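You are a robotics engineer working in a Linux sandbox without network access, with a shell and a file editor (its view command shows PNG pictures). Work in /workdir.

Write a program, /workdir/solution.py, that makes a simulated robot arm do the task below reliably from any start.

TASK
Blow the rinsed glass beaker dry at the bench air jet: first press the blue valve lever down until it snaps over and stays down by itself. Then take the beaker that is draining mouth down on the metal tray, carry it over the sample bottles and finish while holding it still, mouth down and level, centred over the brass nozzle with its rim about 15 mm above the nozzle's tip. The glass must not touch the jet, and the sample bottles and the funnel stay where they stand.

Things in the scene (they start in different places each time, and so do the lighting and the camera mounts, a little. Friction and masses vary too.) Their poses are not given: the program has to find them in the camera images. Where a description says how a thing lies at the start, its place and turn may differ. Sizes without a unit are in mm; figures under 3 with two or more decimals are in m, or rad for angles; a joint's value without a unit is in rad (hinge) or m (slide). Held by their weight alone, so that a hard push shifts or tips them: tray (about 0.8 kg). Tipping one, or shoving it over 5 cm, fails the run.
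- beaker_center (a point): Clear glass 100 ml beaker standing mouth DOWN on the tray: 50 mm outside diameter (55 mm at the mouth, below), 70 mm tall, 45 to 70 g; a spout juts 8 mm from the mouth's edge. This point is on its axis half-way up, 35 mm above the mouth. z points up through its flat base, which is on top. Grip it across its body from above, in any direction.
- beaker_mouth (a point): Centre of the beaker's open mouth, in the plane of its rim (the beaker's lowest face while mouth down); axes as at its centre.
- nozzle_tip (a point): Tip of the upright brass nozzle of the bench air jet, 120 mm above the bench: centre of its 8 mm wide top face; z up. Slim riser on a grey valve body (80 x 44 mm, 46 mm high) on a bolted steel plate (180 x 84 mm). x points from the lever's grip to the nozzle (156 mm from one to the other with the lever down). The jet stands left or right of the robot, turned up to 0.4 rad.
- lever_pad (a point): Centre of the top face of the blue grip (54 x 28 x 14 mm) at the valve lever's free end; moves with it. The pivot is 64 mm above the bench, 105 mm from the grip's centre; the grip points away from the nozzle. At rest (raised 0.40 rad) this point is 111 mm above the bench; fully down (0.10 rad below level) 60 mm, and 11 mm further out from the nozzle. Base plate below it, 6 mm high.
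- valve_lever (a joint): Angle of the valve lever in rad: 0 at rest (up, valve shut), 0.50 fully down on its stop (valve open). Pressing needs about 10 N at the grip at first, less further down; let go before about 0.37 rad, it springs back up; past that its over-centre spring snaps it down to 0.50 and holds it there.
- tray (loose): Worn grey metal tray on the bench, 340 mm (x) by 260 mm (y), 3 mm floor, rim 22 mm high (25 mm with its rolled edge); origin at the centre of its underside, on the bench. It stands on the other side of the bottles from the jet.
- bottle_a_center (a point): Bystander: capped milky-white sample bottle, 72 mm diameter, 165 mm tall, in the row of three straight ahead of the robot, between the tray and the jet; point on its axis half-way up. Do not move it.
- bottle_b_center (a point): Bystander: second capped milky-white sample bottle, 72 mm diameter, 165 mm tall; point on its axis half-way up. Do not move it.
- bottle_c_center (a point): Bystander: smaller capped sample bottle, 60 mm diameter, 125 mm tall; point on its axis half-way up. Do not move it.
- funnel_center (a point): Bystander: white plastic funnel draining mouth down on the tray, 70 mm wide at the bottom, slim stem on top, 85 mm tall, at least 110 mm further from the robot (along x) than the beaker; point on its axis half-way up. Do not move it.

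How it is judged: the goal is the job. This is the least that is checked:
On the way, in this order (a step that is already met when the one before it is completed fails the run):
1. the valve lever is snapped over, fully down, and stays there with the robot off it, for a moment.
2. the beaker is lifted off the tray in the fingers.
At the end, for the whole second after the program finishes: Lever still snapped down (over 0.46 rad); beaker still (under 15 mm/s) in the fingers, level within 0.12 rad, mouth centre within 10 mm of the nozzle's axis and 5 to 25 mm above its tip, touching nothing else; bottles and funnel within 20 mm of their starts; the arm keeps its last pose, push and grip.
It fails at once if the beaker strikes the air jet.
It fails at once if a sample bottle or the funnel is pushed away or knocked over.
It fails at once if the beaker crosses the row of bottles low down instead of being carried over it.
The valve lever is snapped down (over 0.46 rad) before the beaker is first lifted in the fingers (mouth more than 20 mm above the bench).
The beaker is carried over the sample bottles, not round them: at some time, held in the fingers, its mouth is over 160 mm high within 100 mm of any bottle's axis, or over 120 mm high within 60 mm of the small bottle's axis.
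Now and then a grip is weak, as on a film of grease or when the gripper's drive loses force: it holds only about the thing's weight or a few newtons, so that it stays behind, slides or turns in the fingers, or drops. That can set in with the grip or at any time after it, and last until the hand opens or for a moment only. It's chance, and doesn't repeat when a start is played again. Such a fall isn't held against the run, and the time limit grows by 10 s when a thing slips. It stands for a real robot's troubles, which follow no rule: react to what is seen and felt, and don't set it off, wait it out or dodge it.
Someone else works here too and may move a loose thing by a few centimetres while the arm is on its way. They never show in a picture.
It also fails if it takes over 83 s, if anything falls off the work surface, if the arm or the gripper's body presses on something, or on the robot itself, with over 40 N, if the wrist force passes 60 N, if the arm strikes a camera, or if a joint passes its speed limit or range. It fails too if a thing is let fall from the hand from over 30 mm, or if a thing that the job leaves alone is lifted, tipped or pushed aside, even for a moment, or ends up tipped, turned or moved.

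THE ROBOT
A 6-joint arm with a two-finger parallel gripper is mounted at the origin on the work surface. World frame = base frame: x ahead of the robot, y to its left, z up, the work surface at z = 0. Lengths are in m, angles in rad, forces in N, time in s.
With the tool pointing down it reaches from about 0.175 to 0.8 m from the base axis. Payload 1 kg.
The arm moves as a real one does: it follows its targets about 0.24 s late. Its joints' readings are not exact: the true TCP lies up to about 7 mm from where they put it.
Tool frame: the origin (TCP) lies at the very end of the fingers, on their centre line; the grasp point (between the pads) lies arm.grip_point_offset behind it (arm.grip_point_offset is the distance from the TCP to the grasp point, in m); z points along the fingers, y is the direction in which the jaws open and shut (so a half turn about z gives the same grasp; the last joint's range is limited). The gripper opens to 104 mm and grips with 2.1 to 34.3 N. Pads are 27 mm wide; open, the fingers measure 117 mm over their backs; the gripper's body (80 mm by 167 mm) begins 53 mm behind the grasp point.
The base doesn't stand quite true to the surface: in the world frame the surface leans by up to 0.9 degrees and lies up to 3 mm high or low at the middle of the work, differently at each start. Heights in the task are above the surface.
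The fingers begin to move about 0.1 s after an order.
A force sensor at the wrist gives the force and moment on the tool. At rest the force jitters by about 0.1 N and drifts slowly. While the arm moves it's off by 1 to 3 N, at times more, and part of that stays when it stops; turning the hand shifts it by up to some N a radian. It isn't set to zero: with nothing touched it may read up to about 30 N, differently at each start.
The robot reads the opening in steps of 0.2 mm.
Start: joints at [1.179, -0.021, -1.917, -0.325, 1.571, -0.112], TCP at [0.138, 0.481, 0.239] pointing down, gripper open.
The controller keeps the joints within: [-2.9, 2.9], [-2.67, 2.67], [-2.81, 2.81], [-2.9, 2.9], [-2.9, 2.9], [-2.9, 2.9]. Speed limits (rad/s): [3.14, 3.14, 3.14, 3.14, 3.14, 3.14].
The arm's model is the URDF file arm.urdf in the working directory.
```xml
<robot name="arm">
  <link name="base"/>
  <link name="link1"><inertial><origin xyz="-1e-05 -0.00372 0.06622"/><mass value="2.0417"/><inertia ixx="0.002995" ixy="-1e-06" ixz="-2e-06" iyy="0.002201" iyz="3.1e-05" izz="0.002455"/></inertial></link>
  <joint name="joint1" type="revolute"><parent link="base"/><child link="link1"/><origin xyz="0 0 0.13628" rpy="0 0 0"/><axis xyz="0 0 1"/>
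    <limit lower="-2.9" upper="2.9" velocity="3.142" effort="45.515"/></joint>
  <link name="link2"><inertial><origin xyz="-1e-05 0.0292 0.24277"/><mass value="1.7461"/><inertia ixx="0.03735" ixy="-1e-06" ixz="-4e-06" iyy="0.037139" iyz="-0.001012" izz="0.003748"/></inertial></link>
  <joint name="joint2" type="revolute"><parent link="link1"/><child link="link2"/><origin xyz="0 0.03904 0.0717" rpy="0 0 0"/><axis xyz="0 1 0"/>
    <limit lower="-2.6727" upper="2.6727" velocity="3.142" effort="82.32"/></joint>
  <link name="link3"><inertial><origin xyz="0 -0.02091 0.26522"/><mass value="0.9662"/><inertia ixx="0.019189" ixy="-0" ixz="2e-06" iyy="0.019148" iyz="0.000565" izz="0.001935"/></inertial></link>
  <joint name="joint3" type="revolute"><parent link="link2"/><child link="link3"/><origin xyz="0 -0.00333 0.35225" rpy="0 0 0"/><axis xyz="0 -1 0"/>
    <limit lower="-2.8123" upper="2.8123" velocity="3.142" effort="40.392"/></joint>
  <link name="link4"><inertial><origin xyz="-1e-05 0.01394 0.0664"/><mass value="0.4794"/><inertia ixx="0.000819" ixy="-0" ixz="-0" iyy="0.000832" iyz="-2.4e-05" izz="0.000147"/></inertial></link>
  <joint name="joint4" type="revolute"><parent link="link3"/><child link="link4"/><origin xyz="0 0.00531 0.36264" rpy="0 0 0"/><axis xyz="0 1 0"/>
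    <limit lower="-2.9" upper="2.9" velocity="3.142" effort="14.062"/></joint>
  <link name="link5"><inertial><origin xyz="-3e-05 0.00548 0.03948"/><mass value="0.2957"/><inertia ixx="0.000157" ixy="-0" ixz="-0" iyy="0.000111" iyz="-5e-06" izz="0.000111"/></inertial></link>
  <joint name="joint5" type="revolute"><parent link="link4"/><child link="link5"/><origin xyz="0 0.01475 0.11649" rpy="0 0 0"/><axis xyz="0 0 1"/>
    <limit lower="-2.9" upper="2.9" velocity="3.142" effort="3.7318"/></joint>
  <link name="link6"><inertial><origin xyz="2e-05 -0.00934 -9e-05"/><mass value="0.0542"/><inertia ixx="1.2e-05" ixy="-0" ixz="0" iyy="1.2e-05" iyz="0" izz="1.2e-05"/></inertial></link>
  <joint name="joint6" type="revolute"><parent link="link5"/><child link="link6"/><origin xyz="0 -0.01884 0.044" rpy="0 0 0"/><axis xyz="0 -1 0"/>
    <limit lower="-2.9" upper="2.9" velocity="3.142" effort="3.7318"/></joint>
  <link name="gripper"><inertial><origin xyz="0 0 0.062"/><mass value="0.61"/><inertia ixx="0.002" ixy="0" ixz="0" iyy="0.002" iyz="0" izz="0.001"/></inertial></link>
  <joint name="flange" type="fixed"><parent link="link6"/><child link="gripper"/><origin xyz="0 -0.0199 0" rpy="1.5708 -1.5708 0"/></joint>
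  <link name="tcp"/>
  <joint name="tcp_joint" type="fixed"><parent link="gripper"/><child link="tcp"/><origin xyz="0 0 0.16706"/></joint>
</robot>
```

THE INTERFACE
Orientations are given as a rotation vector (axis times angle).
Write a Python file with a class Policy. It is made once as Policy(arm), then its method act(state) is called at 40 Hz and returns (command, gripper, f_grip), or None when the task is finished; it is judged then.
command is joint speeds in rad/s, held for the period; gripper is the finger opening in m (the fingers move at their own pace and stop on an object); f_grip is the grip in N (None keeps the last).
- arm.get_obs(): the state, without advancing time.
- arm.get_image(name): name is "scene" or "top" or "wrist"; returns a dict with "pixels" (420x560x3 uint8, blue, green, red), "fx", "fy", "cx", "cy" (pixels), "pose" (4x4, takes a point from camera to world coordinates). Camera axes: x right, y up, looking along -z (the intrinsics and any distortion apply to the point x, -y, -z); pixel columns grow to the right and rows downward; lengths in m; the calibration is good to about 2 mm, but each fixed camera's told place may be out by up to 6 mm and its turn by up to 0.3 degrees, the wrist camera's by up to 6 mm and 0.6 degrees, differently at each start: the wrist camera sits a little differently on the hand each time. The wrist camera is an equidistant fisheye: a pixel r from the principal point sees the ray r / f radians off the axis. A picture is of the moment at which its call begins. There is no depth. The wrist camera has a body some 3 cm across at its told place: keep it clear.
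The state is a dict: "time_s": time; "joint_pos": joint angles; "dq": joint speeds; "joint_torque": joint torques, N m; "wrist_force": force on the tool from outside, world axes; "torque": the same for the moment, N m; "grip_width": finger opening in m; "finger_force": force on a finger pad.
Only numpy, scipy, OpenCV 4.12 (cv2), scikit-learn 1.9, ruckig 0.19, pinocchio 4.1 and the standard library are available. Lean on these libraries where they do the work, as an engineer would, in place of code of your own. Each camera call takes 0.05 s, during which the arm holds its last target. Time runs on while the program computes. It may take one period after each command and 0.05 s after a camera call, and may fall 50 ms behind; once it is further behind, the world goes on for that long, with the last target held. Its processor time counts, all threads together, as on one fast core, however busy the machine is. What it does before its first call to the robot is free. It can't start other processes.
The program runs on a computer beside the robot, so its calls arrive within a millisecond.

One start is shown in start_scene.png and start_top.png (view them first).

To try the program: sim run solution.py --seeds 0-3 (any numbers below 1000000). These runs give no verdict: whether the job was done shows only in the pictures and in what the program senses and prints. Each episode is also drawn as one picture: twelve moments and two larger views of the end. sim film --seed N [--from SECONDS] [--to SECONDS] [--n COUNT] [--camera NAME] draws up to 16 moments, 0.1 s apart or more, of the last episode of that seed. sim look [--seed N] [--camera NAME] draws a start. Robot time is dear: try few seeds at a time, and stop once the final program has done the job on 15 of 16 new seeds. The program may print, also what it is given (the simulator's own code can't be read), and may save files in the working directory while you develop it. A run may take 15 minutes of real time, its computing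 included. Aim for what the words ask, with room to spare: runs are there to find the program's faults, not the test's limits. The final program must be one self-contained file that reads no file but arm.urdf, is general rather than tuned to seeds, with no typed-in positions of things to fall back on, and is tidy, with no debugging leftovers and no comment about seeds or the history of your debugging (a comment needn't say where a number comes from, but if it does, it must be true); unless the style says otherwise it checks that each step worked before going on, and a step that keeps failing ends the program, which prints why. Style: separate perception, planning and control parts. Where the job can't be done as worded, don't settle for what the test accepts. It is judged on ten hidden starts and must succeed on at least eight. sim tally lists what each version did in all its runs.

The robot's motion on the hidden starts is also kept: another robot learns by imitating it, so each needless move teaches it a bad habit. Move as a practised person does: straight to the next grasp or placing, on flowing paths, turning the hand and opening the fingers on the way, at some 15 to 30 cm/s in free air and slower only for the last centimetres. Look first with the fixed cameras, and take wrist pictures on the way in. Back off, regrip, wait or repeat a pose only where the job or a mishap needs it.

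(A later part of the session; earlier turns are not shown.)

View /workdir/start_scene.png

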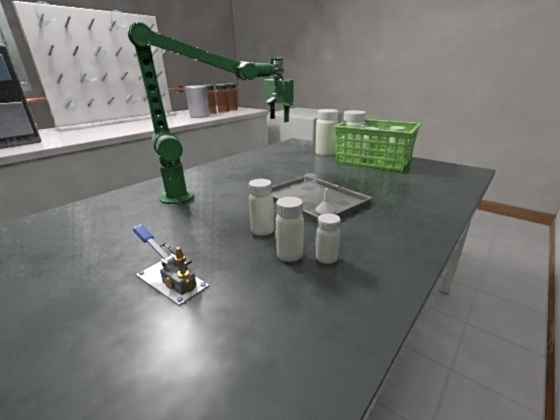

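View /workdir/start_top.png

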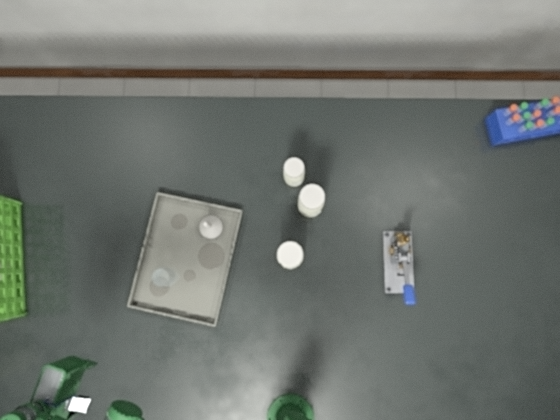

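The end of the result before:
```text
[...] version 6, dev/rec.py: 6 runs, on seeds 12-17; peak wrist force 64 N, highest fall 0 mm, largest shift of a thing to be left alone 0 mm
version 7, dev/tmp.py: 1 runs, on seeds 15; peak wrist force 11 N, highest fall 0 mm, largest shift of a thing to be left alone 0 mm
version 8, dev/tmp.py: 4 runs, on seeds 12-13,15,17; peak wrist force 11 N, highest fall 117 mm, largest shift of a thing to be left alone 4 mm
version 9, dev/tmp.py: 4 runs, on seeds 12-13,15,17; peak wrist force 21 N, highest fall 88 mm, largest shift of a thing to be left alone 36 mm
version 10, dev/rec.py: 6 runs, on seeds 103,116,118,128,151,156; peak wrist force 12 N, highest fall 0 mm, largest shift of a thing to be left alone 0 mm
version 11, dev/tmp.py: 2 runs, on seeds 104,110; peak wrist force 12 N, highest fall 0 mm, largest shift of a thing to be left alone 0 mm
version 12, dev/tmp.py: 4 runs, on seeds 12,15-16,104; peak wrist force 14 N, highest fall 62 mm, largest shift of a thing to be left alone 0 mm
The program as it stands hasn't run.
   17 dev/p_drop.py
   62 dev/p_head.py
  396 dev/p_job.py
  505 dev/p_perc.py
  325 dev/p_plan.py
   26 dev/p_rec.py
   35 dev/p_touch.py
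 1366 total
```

```bash
cd /workdir && sed -n 325,660p solution.py
```

```bash
cd /workdir && sed -n 660,995p solution.py; cat dev/p_rec.py
```

```text
    outward = (outline.outward @ beaker[:3, :3].T).astype(np.float32)
    return edge_scores(view, feature, points, outward, band)


def fit_beaker(view, feature, place, start, spread, reaches):
    """Fit the beaker's edges to a picture.

    place maps parameters to the beaker's 4x4 transform; spread is how far they may stray from the
    start. Returns the parameters and the share of the unhidden edge points that agree with them.
    """
    params, support = np.array(start, float), 0.0
    for reach in reaches:
        beaker = place(params)
        outline = Outline(view, beaker, density=2)
        pixels = view.project(carry(beaker, outline.points))
        normal = view.project(carry(beaker, outline.points + 1e-4 * outline.outward)) - pixels
        normal /= np.linalg.norm(normal, axis=1, keepdims=True) + 1e-12
        tangent = normal[:, ::-1] * [1, -1]

        across = np.arange(-reach - 1, reach + 1.1, 0.25)
        line = pixels[:, None] + across[:, None] * normal[:, None]
        profile = np.mean([view.read(feature, line + k * tangent[:, None]) for k in (-3, -1.5, 0, 1.5, 3)], 0)
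        fall = profile[:, :-8] - profile[:, 8:]
        peak = fall.argmax(1)
        shown = view.shows(pixels) & (view.read(view.robot, line).max(1) == 0)
        found = shown & (fall.max(1) > 0.002) & (peak > 0) & (peak < fall.shape[1] - 1)
        if found.sum() < 20:
            return params, 0.0
        edges = (pixels + across[4:-4][peak, None] * normal)[found]

        def gaps(p):
            return np.sum((view.project(carry(place(p), outline.points[found])) - edges) * normal[found], 1)

        def misfit(step):
            return np.r_[gaps(params + step * spread), (params - start) / spread + step]

        params = params + spread * least_squares(misfit, 0 * spread, loss="cauchy", f_scale=0.8, ftol=1e-3).x
        support = np.sum(np.abs(gaps(params)) < 1.3) / max(shown.sum(), 0.7 * len(shown))
    return params, support


def see_beaker(view, guesses, reach, on_tray):
    """Pose of the resting beaker, at most reach from one of the guessed poses, or None."""
    feature = view.tint if on_tray else view.glass

    def best_of(pose, offsets, band):
        scores = beaker_scores(view, feature, frame(pose), offsets, band) - 2 * np.linalg.norm(offsets, axis=1)
        return scores.max(), pose + np.r_[offsets[scores.argmax()], 0, 0]

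    rough = sorted((best_of(guess, square_grid(reach, 0.003), 0.003) for guess in guesses), key=lambda found: -found[0])
    fits = []
    for _, pose in rough[:8]:
        sight = (view.eye - pose[:3]) / (view.eye[2] - pose[2])
        nearby = square_grid(0.006, 0.0015) + np.linspace(-0.009, 0.009, 7)[:, None, None] * sight
        start = best_of(pose, nearby.reshape(-1, 3), 0.001)[1]
        free = 5 if quarter_turns(start) == 1 else 3
        spread = np.array([0.005, 0.005, 0.004, 0.15, 0.04])[:free]
        params, support = fit_beaker(view, feature, lambda p: frame(np.r_[p, start[free:]]),
                                     start[:free], spread, (4, 3))
        fits.append((support, np.r_[params, start[free:]]))
    support, pose = max(fits, key=lambda fit: fit[0])
    return pose if support > MIN_SUPPORT else None


def resting_poses(middle, floor):
    """Every way the beaker can rest with its middle at this spot: mouth down, mouth up or lying."""
    poses = [np.r_[middle, floor, 0, 0], np.r_[middle, floor + BEAKER_HEIGHT, 0, np.pi]]
    for yaw in np.arange(-12, 12) * np.pi / 12:
        mouth = middle - BEAKER_HEIGHT / 2 * circle(yaw)[:2]
        poses.append(np.r_[mouth, floor + Outline.RIM, yaw, np.pi / 2 + 0.03])
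    return poses


def quarter_turns(beaker):
    """0 for a beaker standing mouth down, 1 for one on its side, 2 for one standing mouth up."""
    return round(beaker[4] / (np.pi / 2))


class Held:
    """Where the beaker sits in the hand, followed in the wrist pictures."""

    def __init__(self, transform):
        self.gripped = transform
        self.slip = np.zeros(4)         # across, along the jaws and up the beaker; turn about the pads
        self.slides, self.misses = deque([0.0], maxlen=4), 0

    def after(self, slip):
        axes, pads = self.gripped[:3, :3], np.array([0, 0, PAD_HEIGHT])
        return frame([*(pads + axes @ slip[:3]), 0, slip[3]]) @ frame([*-pads, 0, 0]) @ self.gripped

    @property
    def transform(self):
        return self.after(self.slip)

    @property
    def slide(self):
        return -self.slip[2]

    @property
    def steady(self):
        return np.ptp(self.slides) < 0.002

    @property
    def tilt(self):
        return np.arctan2(self.transform[0, 2], self.transform[2, 2])

    def observe(self, view, hand):
        """Update the slip from a wrist picture, or count a miss."""
        outline = Outline(view, hand @ self.transform, density=2)
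        outward = (outline.outward @ (hand @ self.transform)[:3, :3].T).astype(np.float32)
        axes = hand[:3, :3] @ self.gripped[:3, :3]

        def best_of(shifts, turn):
            points = carry(hand @ self.after(self.slip + [0, 0, 0, turn]), outline.points).astype(np.float32)
            scores = edge_scores(view, view.glass, points + (shifts @ axes.T).astype(np.float32)[:, None], outward, 0.001)
            return scores.max(), np.r_[shifts[scores.argmax()], turn]

        slides = np.outer(np.arange(-20, 3), [0, 0, 0.0015])
        changes = [best_of(slides, turn) for turn in np.arange(-10, 11) * 0.03]
        if self.misses:
            changes.append(best_of(square_grid(0.012, 0.0015), 0.0))
        score, change = max(changes, key=lambda found: found[0])
        moved = score > best_of(np.zeros((1, 3)), 0.0)[0] + 0.1
        start = self.slip + change if moved else self.slip
        slip, support = fit_beaker(view, view.glass, lambda p: hand @ self.after(p), start,
                                   np.array([0.002, 0.001, 0.003, 0.03]), (4, 3) if moved else (3,))
        if support < MIN_SUPPORT:
            self.misses += 1
            return
        self.slip, self.misses = slip if moved else (self.slip + slip) / 2, 0
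        self.slides.append(self.slide)


class BenchMap:
    """The top picture resampled on a grid lying on the bench."""

    STEP, CORNER, HEIGHT = 0.003, np.array([0.10, -0.66]), 0.02

    def __init__(self, view):
        self.view = view
        x, y = np.meshgrid(np.arange(self.CORNER[0], 0.90, self.STEP), np.arange(self.CORNER[1], 0.66, self.STEP))
        self.pixels = view.project(np.stack([x, y, np.full_like(x, self.HEIGHT)], -1).astype(np.float32))
        self.tint = view.read(view.tint, self.pixels)
        self.tint -= np.median(self.tint)
        self.brightness = view.read(view.brightness, self.pixels)

    def point(self, cell, z):
        """The point at height z that shows at a (column, row) of the map."""
        on_map = np.r_[self.CORNER + self.STEP * np.asarray(cell), self.HEIGHT]
        return self.view.at_height(self.view.project(on_map), z)

    def blobs(self, mask):
        _, _, stats, centres = cv2.connectedComponentsWithStats(mask.astype(np.uint8))
        return zip(stats[1:, cv2.CC_STAT_AREA] * self.STEP ** 2, centres[1:])

    def depth_inside(self, mask):
        return cv2.distanceTransform(mask.astype(np.uint8), cv2.DIST_L2, 5) * self.STEP

    def find_jet(self):
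        """The jet is a grip-sized blue patch with a large brass patch at the right distance."""
        blue = self.view.read(self.view.blue.astype(np.float32), self.pixels) > 0.5
        grips = [self.point(cell, 0.105) for area, cell in self.blobs(blue) if 0.0010 < area < 0.0040]
        brass = [(area, self.point(cell, 0.058)) for area, cell in self.blobs(self.tint < -0.17)]
        pairs = [(area, (nozzle - grip)[:2], grip) for grip in grips for area, nozzle in brass
                 if 0.125 < np.linalg.norm((nozzle - grip)[:2]) < 0.175 and nozzle[0] - grip[0] > 0.10]
        if not pairs:
            raise StepFailed("the air jet is not in the top picture")
        _, heading, grip = max(pairs, key=lambda pair: pair[0])
        yaw = np.arctan2(heading[1], heading[0])
        tip = grip - Jet.grip_frame(np.zeros(3), yaw, 0.0)[:3, 3]
        return Jet([*tip[:2], NOZZLE_HEIGHT], yaw)

    def find_tray(self):
        """Pose of the tray: the widest warm patch."""
        warm = (self.tint < -0.03).astype(np.uint8)
        cv2.drawContours(warm, cv2.findContours(warm, cv2.RETR_EXTERNAL, cv2.CHAIN_APPROX_SIMPLE)[0], -1, 1, -1)
        warm[[0, -1]] = warm[:, [0, -1]] = 0
        inset = 0.085
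        cores = cv2.findContours((self.depth_inside(warm) > inset).astype(np.uint8),
                                 cv2.RETR_EXTERNAL, cv2.CHAIN_APPROX_SIMPLE)[0]
        if not cores:
            raise StepFailed("the tray is not in the top picture")
        centre, (width, height), degrees = cv2.minAreaRect(max(cores, key=cv2.contourArea))
        yaw = np.radians(degrees) + (np.pi / 2 if height > width else 0)
        return np.r_[self.point(centre, self.HEIGHT)[:2], 0, (yaw + np.pi / 2) % np.pi - np.pi / 2, 0]

    def find_bottles(self, tray, jet):
        """The three widest sharp-edged white patches ahead of the robot, each taken for a large bottle."""
        rows, columns = np.indices(self.tint.shape)
        cells = np.stack([columns, rows, 0 * rows], -1) * self.STEP + np.r_[self.CORNER, 0]
        on_tray = np.all(np.abs(carry(np.linalg.inv(frame(tray)), cells)[..., :2]) < TRAY_HALF - 0.005, -1)
        plate = np.abs(carry(np.linalg.inv(frame([*jet.tip, jet.yaw, 0])), cells)[..., :2] + [0.06, 0])
        in_row = (np.abs(cells[..., 1]) < 0.3) & (cells[..., 0] > 0.2) & ~on_tray & np.any(plate > [0.09, 0.04], -1)
        stands_out = cv2.morphologyEx(self.brightness, cv2.MORPH_TOPHAT, np.ones((41, 41), np.uint8)) > 0.35
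        lighter_than_tray = self.brightness > np.median(self.brightness[on_tray]) + 0.08
        depth = self.depth_inside(in_row & stands_out & lighter_than_tray & (self.tint < -0.025))
        bottles = []
        for _ in range(3):
            row, column = np.unravel_index(cv2.GaussianBlur(depth, (0, 0), 1.5).argmax(), depth.shape)
            if depth[row, column] < 0.018:
                raise StepFailed("fewer than three bottles are in the top picture")
            bottles.append(Post(*self.point((column, row), 0.75 * BOTTLE_HEIGHT)[:2], BOTTLE_RADIUS, BOTTLE_HEIGHT))
            cv2.circle(depth, (int(column), int(row)), int(0.05 / self.STEP), 0, -1)
        return bottles


def find_on_tray(view, tray):
    """The beaker's pose and the funnel's posts: the best-fitting pair with the funnel further out."""
    grid = square_grid(TRAY_HALF[0], 0.004)
    offsets = grid[np.all(np.abs(grid[:, :2]) < TRAY_HALF - 0.028, 1)] @ frame(tray)[:3, :3].T
    centre = np.r_[tray[:2], TRAY_FLOOR]
    places = centre + offsets
    spokes = circle(np.arange(16) * np.pi / 8)
    ring = places[:, None] + FUNNEL_RADIUS * spokes
    inner, outer = (view.sample(view.brightness, ring + side * 0.005 * spokes) for side in (-1, 1))
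    funnel_score = np.tanh((inner - outer) / 0.1).mean(1) + edge_scores(view, view.glass, ring, spokes, 0.005)
    beaker_score = beaker_scores(view, view.glass, frame([*centre, 0, 0]), offsets, 0.005)
    order = np.argsort(places[:, 0])
    best_nearer = np.r_[-9, np.maximum.accumulate(beaker_score[order])]
    nearer = np.searchsorted(places[order, 0], places[:, 0] - 0.04)
    funnel = places[(funnel_score + best_nearer[nearer]).argmax()]
    beaker_score[places[:, 0] > funnel[0] - 0.04] = -9
    cone, stem = Post(*funnel[:2], FUNNEL_RADIUS, FUNNEL_HEIGHT / 2), Post(*funnel[:2], 0.012, FUNNEL_HEIGHT)
    return np.r_[places[beaker_score.argmax()], 0, 0], [cone, stem]


def find_fallen(before, now, near):
    """Spots round a point where the top picture has gained a beaker-sized patch of glass, likeliest first."""
    gained = now.glass - before.glass
    gained[(now.robot > 0) | (before.robot > 0)] = np.nan
    places = np.r_[near, BEAKER_RADIUS] + square_grid(0.36, 0.005)
    places = places[(np.hypot(places[:, 0], places[:, 1]) > 0.30) & (places[:, 0] < 0.8)]
    spokes = circle(np.arange(16) * np.pi / 8)
    inside = now.sample(gained, places[:, None] + 0.015 * spokes)
    outside = now.sample(gained, places[:, None] + 0.048 * spokes)
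    score = np.nan_to_num(np.tanh((inside - outside) / 0.012) - np.tanh(np.abs(outside) / 0.03)).mean(1)
    spots = []
    while len(spots) < 3 and score.max() > 0.2:
        spots.append(places[score.argmax(), :2])
        score[np.linalg.norm(places[:, :2] - spots[-1], axis=1) < 0.06] = 0
    return spots


# -------------------------------------------------------------------------------------- planning

TRAVEL_SPEED, RISE_SPEED = 0.25, 0.18
CLEARANCE = 0.030
GRIP_DEPTH = 0.032                  # of the standing beaker's mouth below the TCP
GRIP_OPENING = 0.086
CARRY_HEIGHT = 0.205                # of the mouth, over the bottles


class Stroke:
    """A jerk-limited change of pose, from rest to rest."""

    def __init__(self, change, speed, start=0.0, duration=0.0):
        self.change, self.start = np.array(change, float), start
        length = max(np.linalg.norm(self.change[:3]), 0.25 * np.abs(self.change[3:]).max(), 1e-4)
        limits = ruckig.InputParameter(1)
        limits.target_position, limits.max_velocity = [length], [speed]
        limits.max_acceleration, limits.max_jerk = [0.8], [4.0]
        profile = ruckig.Trajectory(1)
        ruckig.Ruckig(1).calculate(limits, profile)
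        self.duration = max(duration, profile.duration)
        self.progress = np.array([profile.at_time(t)[0][0] for t in np.linspace(0, profile.duration, 120)]) / length

    @property
    def end(self):
        return self.start + self.duration

    def at(self, t):
        done = np.interp((t - self.start) / self.duration, np.linspace(0, 1, len(self.progress)), self.progress)
        return np.multiply.outer(done, self.change)


class Path:
    """The hand's course as a sum of strokes; overlapping strokes blend into one flowing move."""

    def __init__(self, pose):
        self.origin, self.strokes = np.array(pose, float), []
        self.clock, self.idle = 0.0, 0.0

    def at(self, t):
        return self.origin + sum(stroke.at(t) for stroke in self.strokes)

    @property
    def pose(self):
        return self.at(self.clock)

    @property
    def goal(self):
        return self.origin + sum(stroke.change for stroke in self.strokes)

    @property
    def to_go(self):
        return self.goal - self.pose

    def add(self, *strokes):
        """Append strokes whose start times count from now."""
        self.idle = 0.0
        for stroke in strokes:
            stroke.start += self.clock
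            self.strokes.append(stroke)

    def advance(self, dt):
        self.clock += dt
        self.idle = 0.0 if self.strokes else self.idle + dt
        self.origin = self.origin + sum(stroke.change for stroke in self.strokes if stroke.end <= self.clock)
        self.strokes = [stroke for stroke in self.strokes if stroke.end > self.clock]

    def stop(self):
        self.origin, self.strokes = self.pose, []


def upward(height):
    return np.array([0, 0, height, 0, 0])


def hand_shape(opening, held=None):
    """The hand, and the beaker if held, as bars along the jaw axis: x, z, half length (hand frame)."""
    fingers = opening / 2 + 0.012
    bars = [(side * x, z, half) for side in (-1, 1) for x, z, half in
            ((0.014, 0.0, fingers), (0.020, 0.045, fingers + 0.028), (0.040, 0.064, 0.084),
             (0.040, 0.115, 0.084), (0.035, 0.165, 0.040))]
    bars += [(0.0, 0.064, 0.084), (0.075, 0.120, 0.040), (0.108, 0.125, 0.040)]
    if held is not None:
        glass = carry(held.transform, np.array([[x, 0, z] for x in (-0.03, 0, 0.03) for z in (0, BEAKER_HEIGHT)]))
        bars += [(x, z, 0.033) for x, _, z in glass]
    return np.array(bars)


def clearance(poses, shape, posts):
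    """Distance from the hand to the posts: one row per pose, one column per post."""
    x, y, z, yaw, pitch = np.atleast_2d(poses).T[:, :, None, None]
    bar_x, bar_z, half = shape.T[:, None, :, None]
    post_x, post_y, radius, height = np.array(posts).T
```

```text
    post_x, post_y, radius, height = np.array(posts).T
    dx, dy = post_x - x, post_y - y
    ahead = np.cos(yaw) * dx + np.sin(yaw) * dy - (np.cos(pitch) * bar_x + np.sin(pitch) * bar_z)
    aside = np.maximum(np.abs(np.cos(yaw) * dy - np.sin(yaw) * dx) - half, 0)
    above = z + np.cos(pitch) * bar_z - np.sin(pitch) * bar_x - height
    return np.maximum(np.hypot(ahead, aside) - radius, above).min(1)


def bearing(point):
    return np.arctan2(point[1], point[0])


def choose_yaw(pose_for, preferred, shape, posts):
    """The heading nearest the preferred one whose pose leaves the hand room."""
    turns = np.linspace(-1.6, 1.6, 65)
    room = np.minimum(clearance([pose_for(preferred + turn) for turn in turns], shape, posts).min(1), CLEARANCE)
    best = (room - 0.004 * np.abs(turns)).argmax()
    if room[best] < 0.002:
        raise StepFailed("there is no room for the hand")
    return preferred + turns[best]


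def has_room(pose, shape, posts, kinematics, joints):
    """Whether the arm reaches a leaning pose with its hand and wrist clear of the posts and the bench."""
    wrist = kinematics.wrist_points(pose, joints)
    return (wrist is not None and wrist[:, 2].min() > 0.08 and clearance(pose, shape, posts).min() > 0.004
            and clearance(np.pad(wrist, ((0, 0), (0, 2))), np.zeros((1, 3)), posts).min() > 0.05)


def yaws_round(point):
    """The headings that the last joint's range allows at this place."""
    return bearing(point) + np.linspace(-2.7, 2.7, 37)


def grip_pose(beaker, attitude):
    """Where the hand grips the beaker, given the hand's yaw and pitch."""
    if not quarter_turns(beaker):
        return np.r_[beaker[:3] + [0, 0, GRIP_DEPTH], attitude]
    middle = carry(frame(beaker), np.array([0, 0, BEAKER_HEIGHT / 2]))
    return np.r_[carry(frame([*middle, *attitude]), np.array([0, 0, 0.003 - PAD_HEIGHT])), attitude]


def choose_attitude(beaker, posts, kinematics, joints):
    """The hand's yaw and pitch for the grip. Where there is room it leans over a fallen beaker, to turn it."""
    shape = hand_shape(GRIP_OPENING)
    if not quarter_turns(beaker):
        return choose_yaw(lambda yaw: grip_pose(beaker, (yaw, 0)), bearing(beaker), shape, posts), 0.0
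    yaws = sorted(yaws_round(beaker), key=lambda yaw: abs(yaw - bearing(beaker)))
    if quarter_turns(beaker) == 1:
        off_bearing = (beaker[3] - bearing(beaker) + np.pi) % (2 * np.pi) - np.pi
        yaws = [bearing(beaker) + np.clip(off_bearing, -2.8, 2.8)]
    for attitude in ((yaw, pitch) for pitch in (0.6, 0.45, 0.0) for yaw in yaws):
        if has_room(grip_pose(beaker, attitude), shape, posts, kinematics, joints):
            return attitude
    raise StepFailed("there is no room to grip the fallen beaker")


def holding_pose(beaker, held):
    """The hand's pose that gives the held beaker this pose; a trifling tilt is let be."""
    pitch = beaker[4] - held.tilt if abs(beaker[4] - held.tilt) > 0.035 else 0.0
    return np.r_[beaker[:3] - frame([0, 0, 0, beaker[3], pitch])[:3, :3] @ held.transform[:3, 3], beaker[3], pitch]


def choose_resting_pose(start, turns, jet, held, posts, kinematics, joints):
    """The nearest pose on the open bench, on the jet's side of the bottles, to put the held beaker down in."""
    side, floor = np.sign(jet.tip[1]), jet.tip[2] - NOZZLE_HEIGHT
    spots = np.array([0.42, side * 0.32, floor + (0, Outline.RIM, BEAKER_HEIGHT)[turns]]) + square_grid(0.2, 0.02)
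    reach = np.linalg.norm(spots[:, :2], axis=1)
    room = np.min([np.hypot(spots[:, 0] - post.x, spots[:, 1] - post.y) - post.radius for post in posts], 0)
    spots = spots[(room > 0.12) & (reach > 0.35) & (reach < 0.65)]
    for spot in spots[np.argsort(np.linalg.norm(spots[:, :2] - start[:2], axis=1))][:60:6]:
        for yaw in sorted(yaws_round(spot), key=lambda yaw: abs(yaw - start[3])):
            beaker = np.r_[spot, yaw, turns * np.pi / 2]
            if has_room(holding_pose(beaker, held), hand_shape(GRIP_OPENING + 0.03, held), posts, kinematics, joints):
                return beaker
    raise StepFailed("there is no room to put the beaker down")


def plan_transit(start, goal, shape, posts, rise_first=0.0, sink_last=0.02, least_height=0.0):
    """Strokes that rise, cross and come down onto the goal, overlapping as far as is safe.

    The first rise_first and the last sink_last of the way are vertical.
    """
    needed = np.minimum(CLEARANCE, clearance([start, goal], shape, posts).min(0) - 0.002)
    across = Stroke((goal - start) * [1, 1, 0, 1, 1], TRAVEL_SPEED)

    def course(*strokes):
        times = np.linspace(0, max(stroke.end for stroke in strokes), 60)
        return start + sum(stroke.at(times) for stroke in strokes)

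    def is_clear(poses):
        return np.all(clearance(poses, shape, posts) >= needed)

    level = max(start[2] + rise_first, goal[2] + 2 * sink_last, least_height)
    while not is_clear(course(across) + upward(level - start[2])):
        level += 0.01
    rise = Stroke(upward(level - start[2]), RISE_SPEED)
    for across.start in np.linspace(0, rise.duration, 12):
        poses = course(rise, across)
        strayed = np.linalg.norm((poses - start) * [1, 1, 0, 0.05, 0.05], axis=1) > 0.004
        if is_clear(poses) and not np.any(strayed & (poses[:, 2] < start[2] + rise_first - 0.002)):
            break
    sink = Stroke(upward(goal[2] - level), RISE_SPEED)
    quickest = sink.duration
    for sink.start in np.linspace(max(rise.end - 0.3, across.end - 1.0), max(rise.end, across.end), 12):
        sink.duration = max(quickest, across.end + 0.45 - sink.start)
        poses = course(rise, across, sink)
        last = poses[np.linalg.norm((poses - goal) * [1, 1, 0, 0.05, 0.05], axis=1) > 0.003][-1:]
        if is_clear(poses) and np.all(last[:, 2] > goal[2] + sink_last - 0.001):
            break
    return [rise, across, sink]


def row_of(bottles):
    """The row of bottles as a closed wall of tall posts, running on past both ends."""
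    x, y = np.array(sorted((bottle.x, bottle.y) for bottle in bottles)).T
    return [Post(at, np.interp(at, x, y), BOTTLE_RADIUS, BOTTLE_HEIGHT) for at in np.r_[x, np.arange(0.2, 0.9, 0.05)]]


def plan_carry(start, goal, held, posts, bottles, over_bottles, rise_first):
    """A transit with the beaker in the hand; if asked, it passes high over one of the bottles."""
    shape, posts = hand_shape(2 * BEAKER_RADIUS, held), posts + row_of(bottles)
    if not over_bottles:
        return plan_transit(start, goal, shape, posts, rise_first)
    height = CARRY_HEIGHT - carry(frame([0, 0, 0, 0, goal[4]]), held.transform[:3, 3])[2]
    places = np.array([(bottle.x, bottle.y) for bottle in bottles])
    heading = (goal - start)[:2]
    shares = np.clip((places - start[:2]) @ heading / (heading @ heading), 0, 1)
    misses = places - start[:2] - shares[:, None] * heading
    nearest = np.linalg.norm(misses, axis=1).argmin()
    miss = np.linalg.norm(misses[nearest])
    if miss < 0.07:
        return plan_transit(start, goal, shape, posts, rise_first, least_height=height)
    via = start + shares[nearest] * (goal - start)
    via[:3] = *(places[nearest] - misses[nearest] * 0.035 / miss), height
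    there = plan_transit(start, via, shape, posts, rise_first, sink_last=0.0)
    onward = plan_transit(via, goal, shape, posts)
    for stroke in onward:
        stroke.start += max(there[0].end, there[1].end) - 0.5
    return there + onward


# --------------------------------------------------------------------------------------- control

class Kinematics:
    """Forward and inverse kinematics of the hand frame."""

    TOOL_TO_HAND = np.diag([1.0, -1.0, -1.0, 1.0])

    def __init__(self):
        self.model = pin.buildModelFromUrdf("arm.urdf")
        self.data, self.tcp = self.model.createData(), self.model.getFrameId("tcp")

    def hand(self, joints):
        pin.framesForwardKinematics(self.model, self.data, np.asarray(joints, float))
        return self.data.oMf[self.tcp].homogeneous @ self.TOOL_TO_HAND

    def pose(self, joints):
        hand = self.hand(joints)
        yaw = joints[0] + (np.arctan2(-hand[0, 1], hand[1, 1]) - joints[0] + np.pi) % (2 * np.pi) - np.pi
        return np.r_[hand[:3, 3], yaw, np.arctan2(-hand[2, 0], hand[2, 2])]

    def wrist_points(self, pose, joints):
        """Where the wrist's joints are when the hand has this pose; None if it is out of reach."""
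        for between in np.linspace(self.pose(joints), pose, 12):
            joints = self.joints(between, joints)
        if np.abs(self.hand(joints) - frame(pose)).max() > 0.002:
            return None
        return np.array([self.data.oMi[index].translation for index in (4, 5)])

    def joints(self, pose, seed):
        target, joints = frame(pose), seed.copy()
        for _ in range(10):
            hand = self.hand(joints)
            error = np.r_[target[:3, 3] - hand[:3, 3], pin.log3(target[:3, :3] @ hand[:3, :3].T)]
            if np.abs(error).max() < 1e-6:
                break
            jacobian = pin.computeFrameJacobian(self.model, self.data, joints, self.tcp, pin.LOCAL_WORLD_ALIGNED)
            joints += np.linalg.solve(jacobian.T @ jacobian + 1e-4 * np.eye(6), jacobian.T @ error)
        return np.clip(joints, self.model.lowerPositionLimit + 0.03, self.model.upperPositionLimit - 0.03)


class Servo:
    """Turns poses into joint speeds, and trims away the arm's standing error."""

    DELAY, LAG = 0.05, 0.094        # the arm follows like a delay and two equal first-order lags
    TOP_SPEED = 2.4

    def __init__(self, kinematics, state):
        self.kinematics = kinematics
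        self.wanted = np.array(state["joint_pos"], float)
        self.target, self.trim = self.wanted.copy(), np.zeros(6)
        self.time = state["time_s"]
        self.sent = deque([(self.time, self.target.copy())], maxlen=12)
        self.lagging = np.array([self.target, self.target])

    def command(self, pose, state):
        self.follow(state)
        self.wanted = self.kinematics.joints(pose, self.wanted)
        speeds = (self.wanted + self.trim - self.target) / DT
        speeds /= max(1.0, np.abs(speeds).max() / self.TOP_SPEED)
        self.sent.append((self.time, self.target.copy()))
        self.target += speeds * DT
        self.sent.append((self.time + DT, self.target.copy()))
        return speeds

    def follow(self, state):
        times, targets = (np.array(column) for column in zip(*self.sent))
        steps = max(int(round((state["time_s"] - self.time) / 0.005)), 1)
        moments = np.linspace(self.time, state["time_s"], steps + 1)[1:] - self.DELAY
        for target in np.array([np.interp(moments, times, joint) for joint in targets.T]).T:
            self.lagging += (np.array([target, self.lagging[0]]) - self.lagging) * 0.005 / self.LAG
        self.time = state["time_s"]
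        self.trim += 0.02 * np.clip(self.lagging[1] - state["joint_pos"] - self.trim, -0.003, 0.003)


class Touch:
    """The upward push on the hand, counted from the last time it was known to be free."""

    def __init__(self):
        self.recent, self.zero = deque(maxlen=20), 0.0

    def update(self, state):
        self.recent.append(state["wrist_force"][2])

    def tare(self):
        self.zero = np.median(self.recent)

    @property
    def push(self):
        return min(list(self.recent)[-2:]) - self.zero


# ------------------------------------------------------------------------------------------- job

LEVER_TRIES, GRIP_TRIES = 3, 6
GRIP_FORCE, FULL_FORCE, WEAK_FORCE = 20.0, 34.0, 4.0


class BeakerLost(Exception):
    """The beaker is neither in the fingers nor where it was last seen."""


class Policy:
    """Runs the job as a generator that yields once per control period."""

    def __init__(self, arm):
        self.arm, self.kinematics, self.touch = arm, Kinematics(), Touch()
        self.script = self.job()
        self.state = self.path = self.servo = None
        self.opening, self.force = 0.104, GRIP_FORCE
        self.next_look, self.hurry = 0.0, 0
        self.mount_shift = np.zeros(3)
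        self.first_top = self.jet = self.tray = self.bottles = self.funnel = None
        self.beaker = self.attitude = self.held = None
        self.carried_over = False

    def act(self, state):
        self.state = state
        self.touch.update(state)
        if self.servo is None:
            self.servo, self.path = Servo(self.kinematics, state), Path(self.pose)
        try:
            next(self.script)
        except StopIteration:
            return None
        except StepFailed as why:
            print(f"Stopped: {why}.")
            return None
        self.path.advance(DT * (1.5 if self.hurry else 1.0))
        self.hurry = max(self.hurry - 1, 0)
        return self.servo.command(self.path.pose, self.state), self.opening, self.force

    # --- senses and small moves

    @property
    def now(self):
        return self.state["time_s"]

    @property
    def hand(self):
        return self.kinematics.hand(self.state["joint_pos"])

    @property
    def pose(self):
        return self.kinematics.pose(self.state["joint_pos"])

    def range_to(self, point):
        return np.linalg.norm(self.pose[:2] - point[:2])

    def posts(self, valve=False):
        """What the hand must keep clear of; the valve is left out where the hand has to touch it."""
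        return self.bottles + self.funnel + [self.jet.nozzle_post()] + (self.jet.valve_posts() if valve else [])

    def picture(self, camera):
        """A picture, and the hand's transform when it was taken."""
        hand = self.kinematics.hand(self.arm.get_obs()["joint_pos"])
        image = self.arm.get_image(camera)
        self.state = self.arm.get_obs()
        pose = np.array(image["pose"])
        if camera == "wrist":
            pose[:3, 3] += hand[:3, :3] @ self.mount_shift
        return View(image, pose, fisheye=camera == "wrist"), hand

    def glance(self, interval=0.25, wanted=True):
        """One period passes; if a wrist picture is wanted and due, it is taken and returned."""
        if wanted and self.now >= self.next_look and not self.hurry:
            self.hurry = 4      # the arm's target halts during a picture: make that up before and after
        yield
        if self.hurry != 2:
            return None, None
        self.next_look = self.now + interval - 2 * DT
        return self.picture("wrist")

    def wait(self, seconds):
        until = self.now + seconds
        while self.now < until:
            yield

    def steer(self, goal, slack=0.001):
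        """Bend the course so that it ends at the goal."""
        change = goal - self.path.goal
        if np.linalg.norm(change[:3]) > slack or np.abs(change[3:]).max() > 0.02:
            self.path.add(Stroke(change, 0.15, duration=0.4))

    def nearly_there(self):
        to_go = self.path.to_go
        return np.linalg.norm(to_go[:2]) < 0.005 and abs(to_go[2]) < 0.010 and np.abs(to_go[3:]).max() < 0.05

    def arrived(self, tolerance):
        if max(np.linalg.norm(gap[:3]) for gap in (self.path.goal - self.pose, self.path.to_go)) < tolerance:
            return True
        if self.path.idle > 2.0:
            raise StepFailed("the hand does not reach its goal")
        return False



import pickle, time as _time
_Base = Policy
class Policy(_Base):
    def __init__(s, arm):
        super().__init__(arm); s._log=[]; s._im=[]
    def picture(s, cam):
        st=s.state; v,h=super().picture(cam)
        s._im.append(dict(cam=cam,t=st['time_s'],st=st,hand=h,pose=v.pose,img=dict(pixels=v.pixels,fx=v.focal[0],fy=-v.focal[1],cx=v.centre[0],cy=v.centre[1]),beaker=np.copy(s.beaker),held=s.held and (s.held.transform,s.held.slip),tip=s.jet and np.copy(s.jet.tip),op=s.opening))
        return v,h
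    def act(s, st):
        t0=_time.process_time()
        try: r=super().act(st)
        except Exception:
            import traceback; traceback.print_exc(); r=None
        s._log.append((st,s.path.pose,r,_time.process_time()-t0))
        if r is None or st['time_s']>80 or (DUMP_AT and abs(st['time_s']-DUMP_AT)<.02):
            if r is None and s.held:
                T=s.hand@s.held.transform; print('mouth-tip mm',((T[:3,3]-s.jet.tip)*1000).round(1),'tilt',round(float(np.arccos(T[2,2])),3),'slip',(s.held.slip*1000).round(1),'tipz',round(s.jet.tip[2]*1000,1),'n',len(s.jet.tip_sightings),'over',s.carried_over,'minF',round(min(l[0]['finger_force'] for l in s._log[-80:]),1))
            if r is None: print('top->last beaker mm',((s.beaker[:2]-s._im[2]['beaker'][:2])*1000).round(),'miss',s.held and s.held.misses,'force',s.force)
            if r is None: s.picture('scene'); s.picture('top')
            n='%s_%04d'%(TAG,int(abs(s._log[0][0]['wrist_force']).sum()*100)%10000)
            pickle.dump(dict(log=s._log,im=s._im[:2]+s._im[2:][-85:],extra=getattr(s,'extra',None)),open(f'/workdir/data/{n}.pkl','wb')); print('saved',n,'end',round(st['time_s'],2))
        return r
DUMP_AT=0
```

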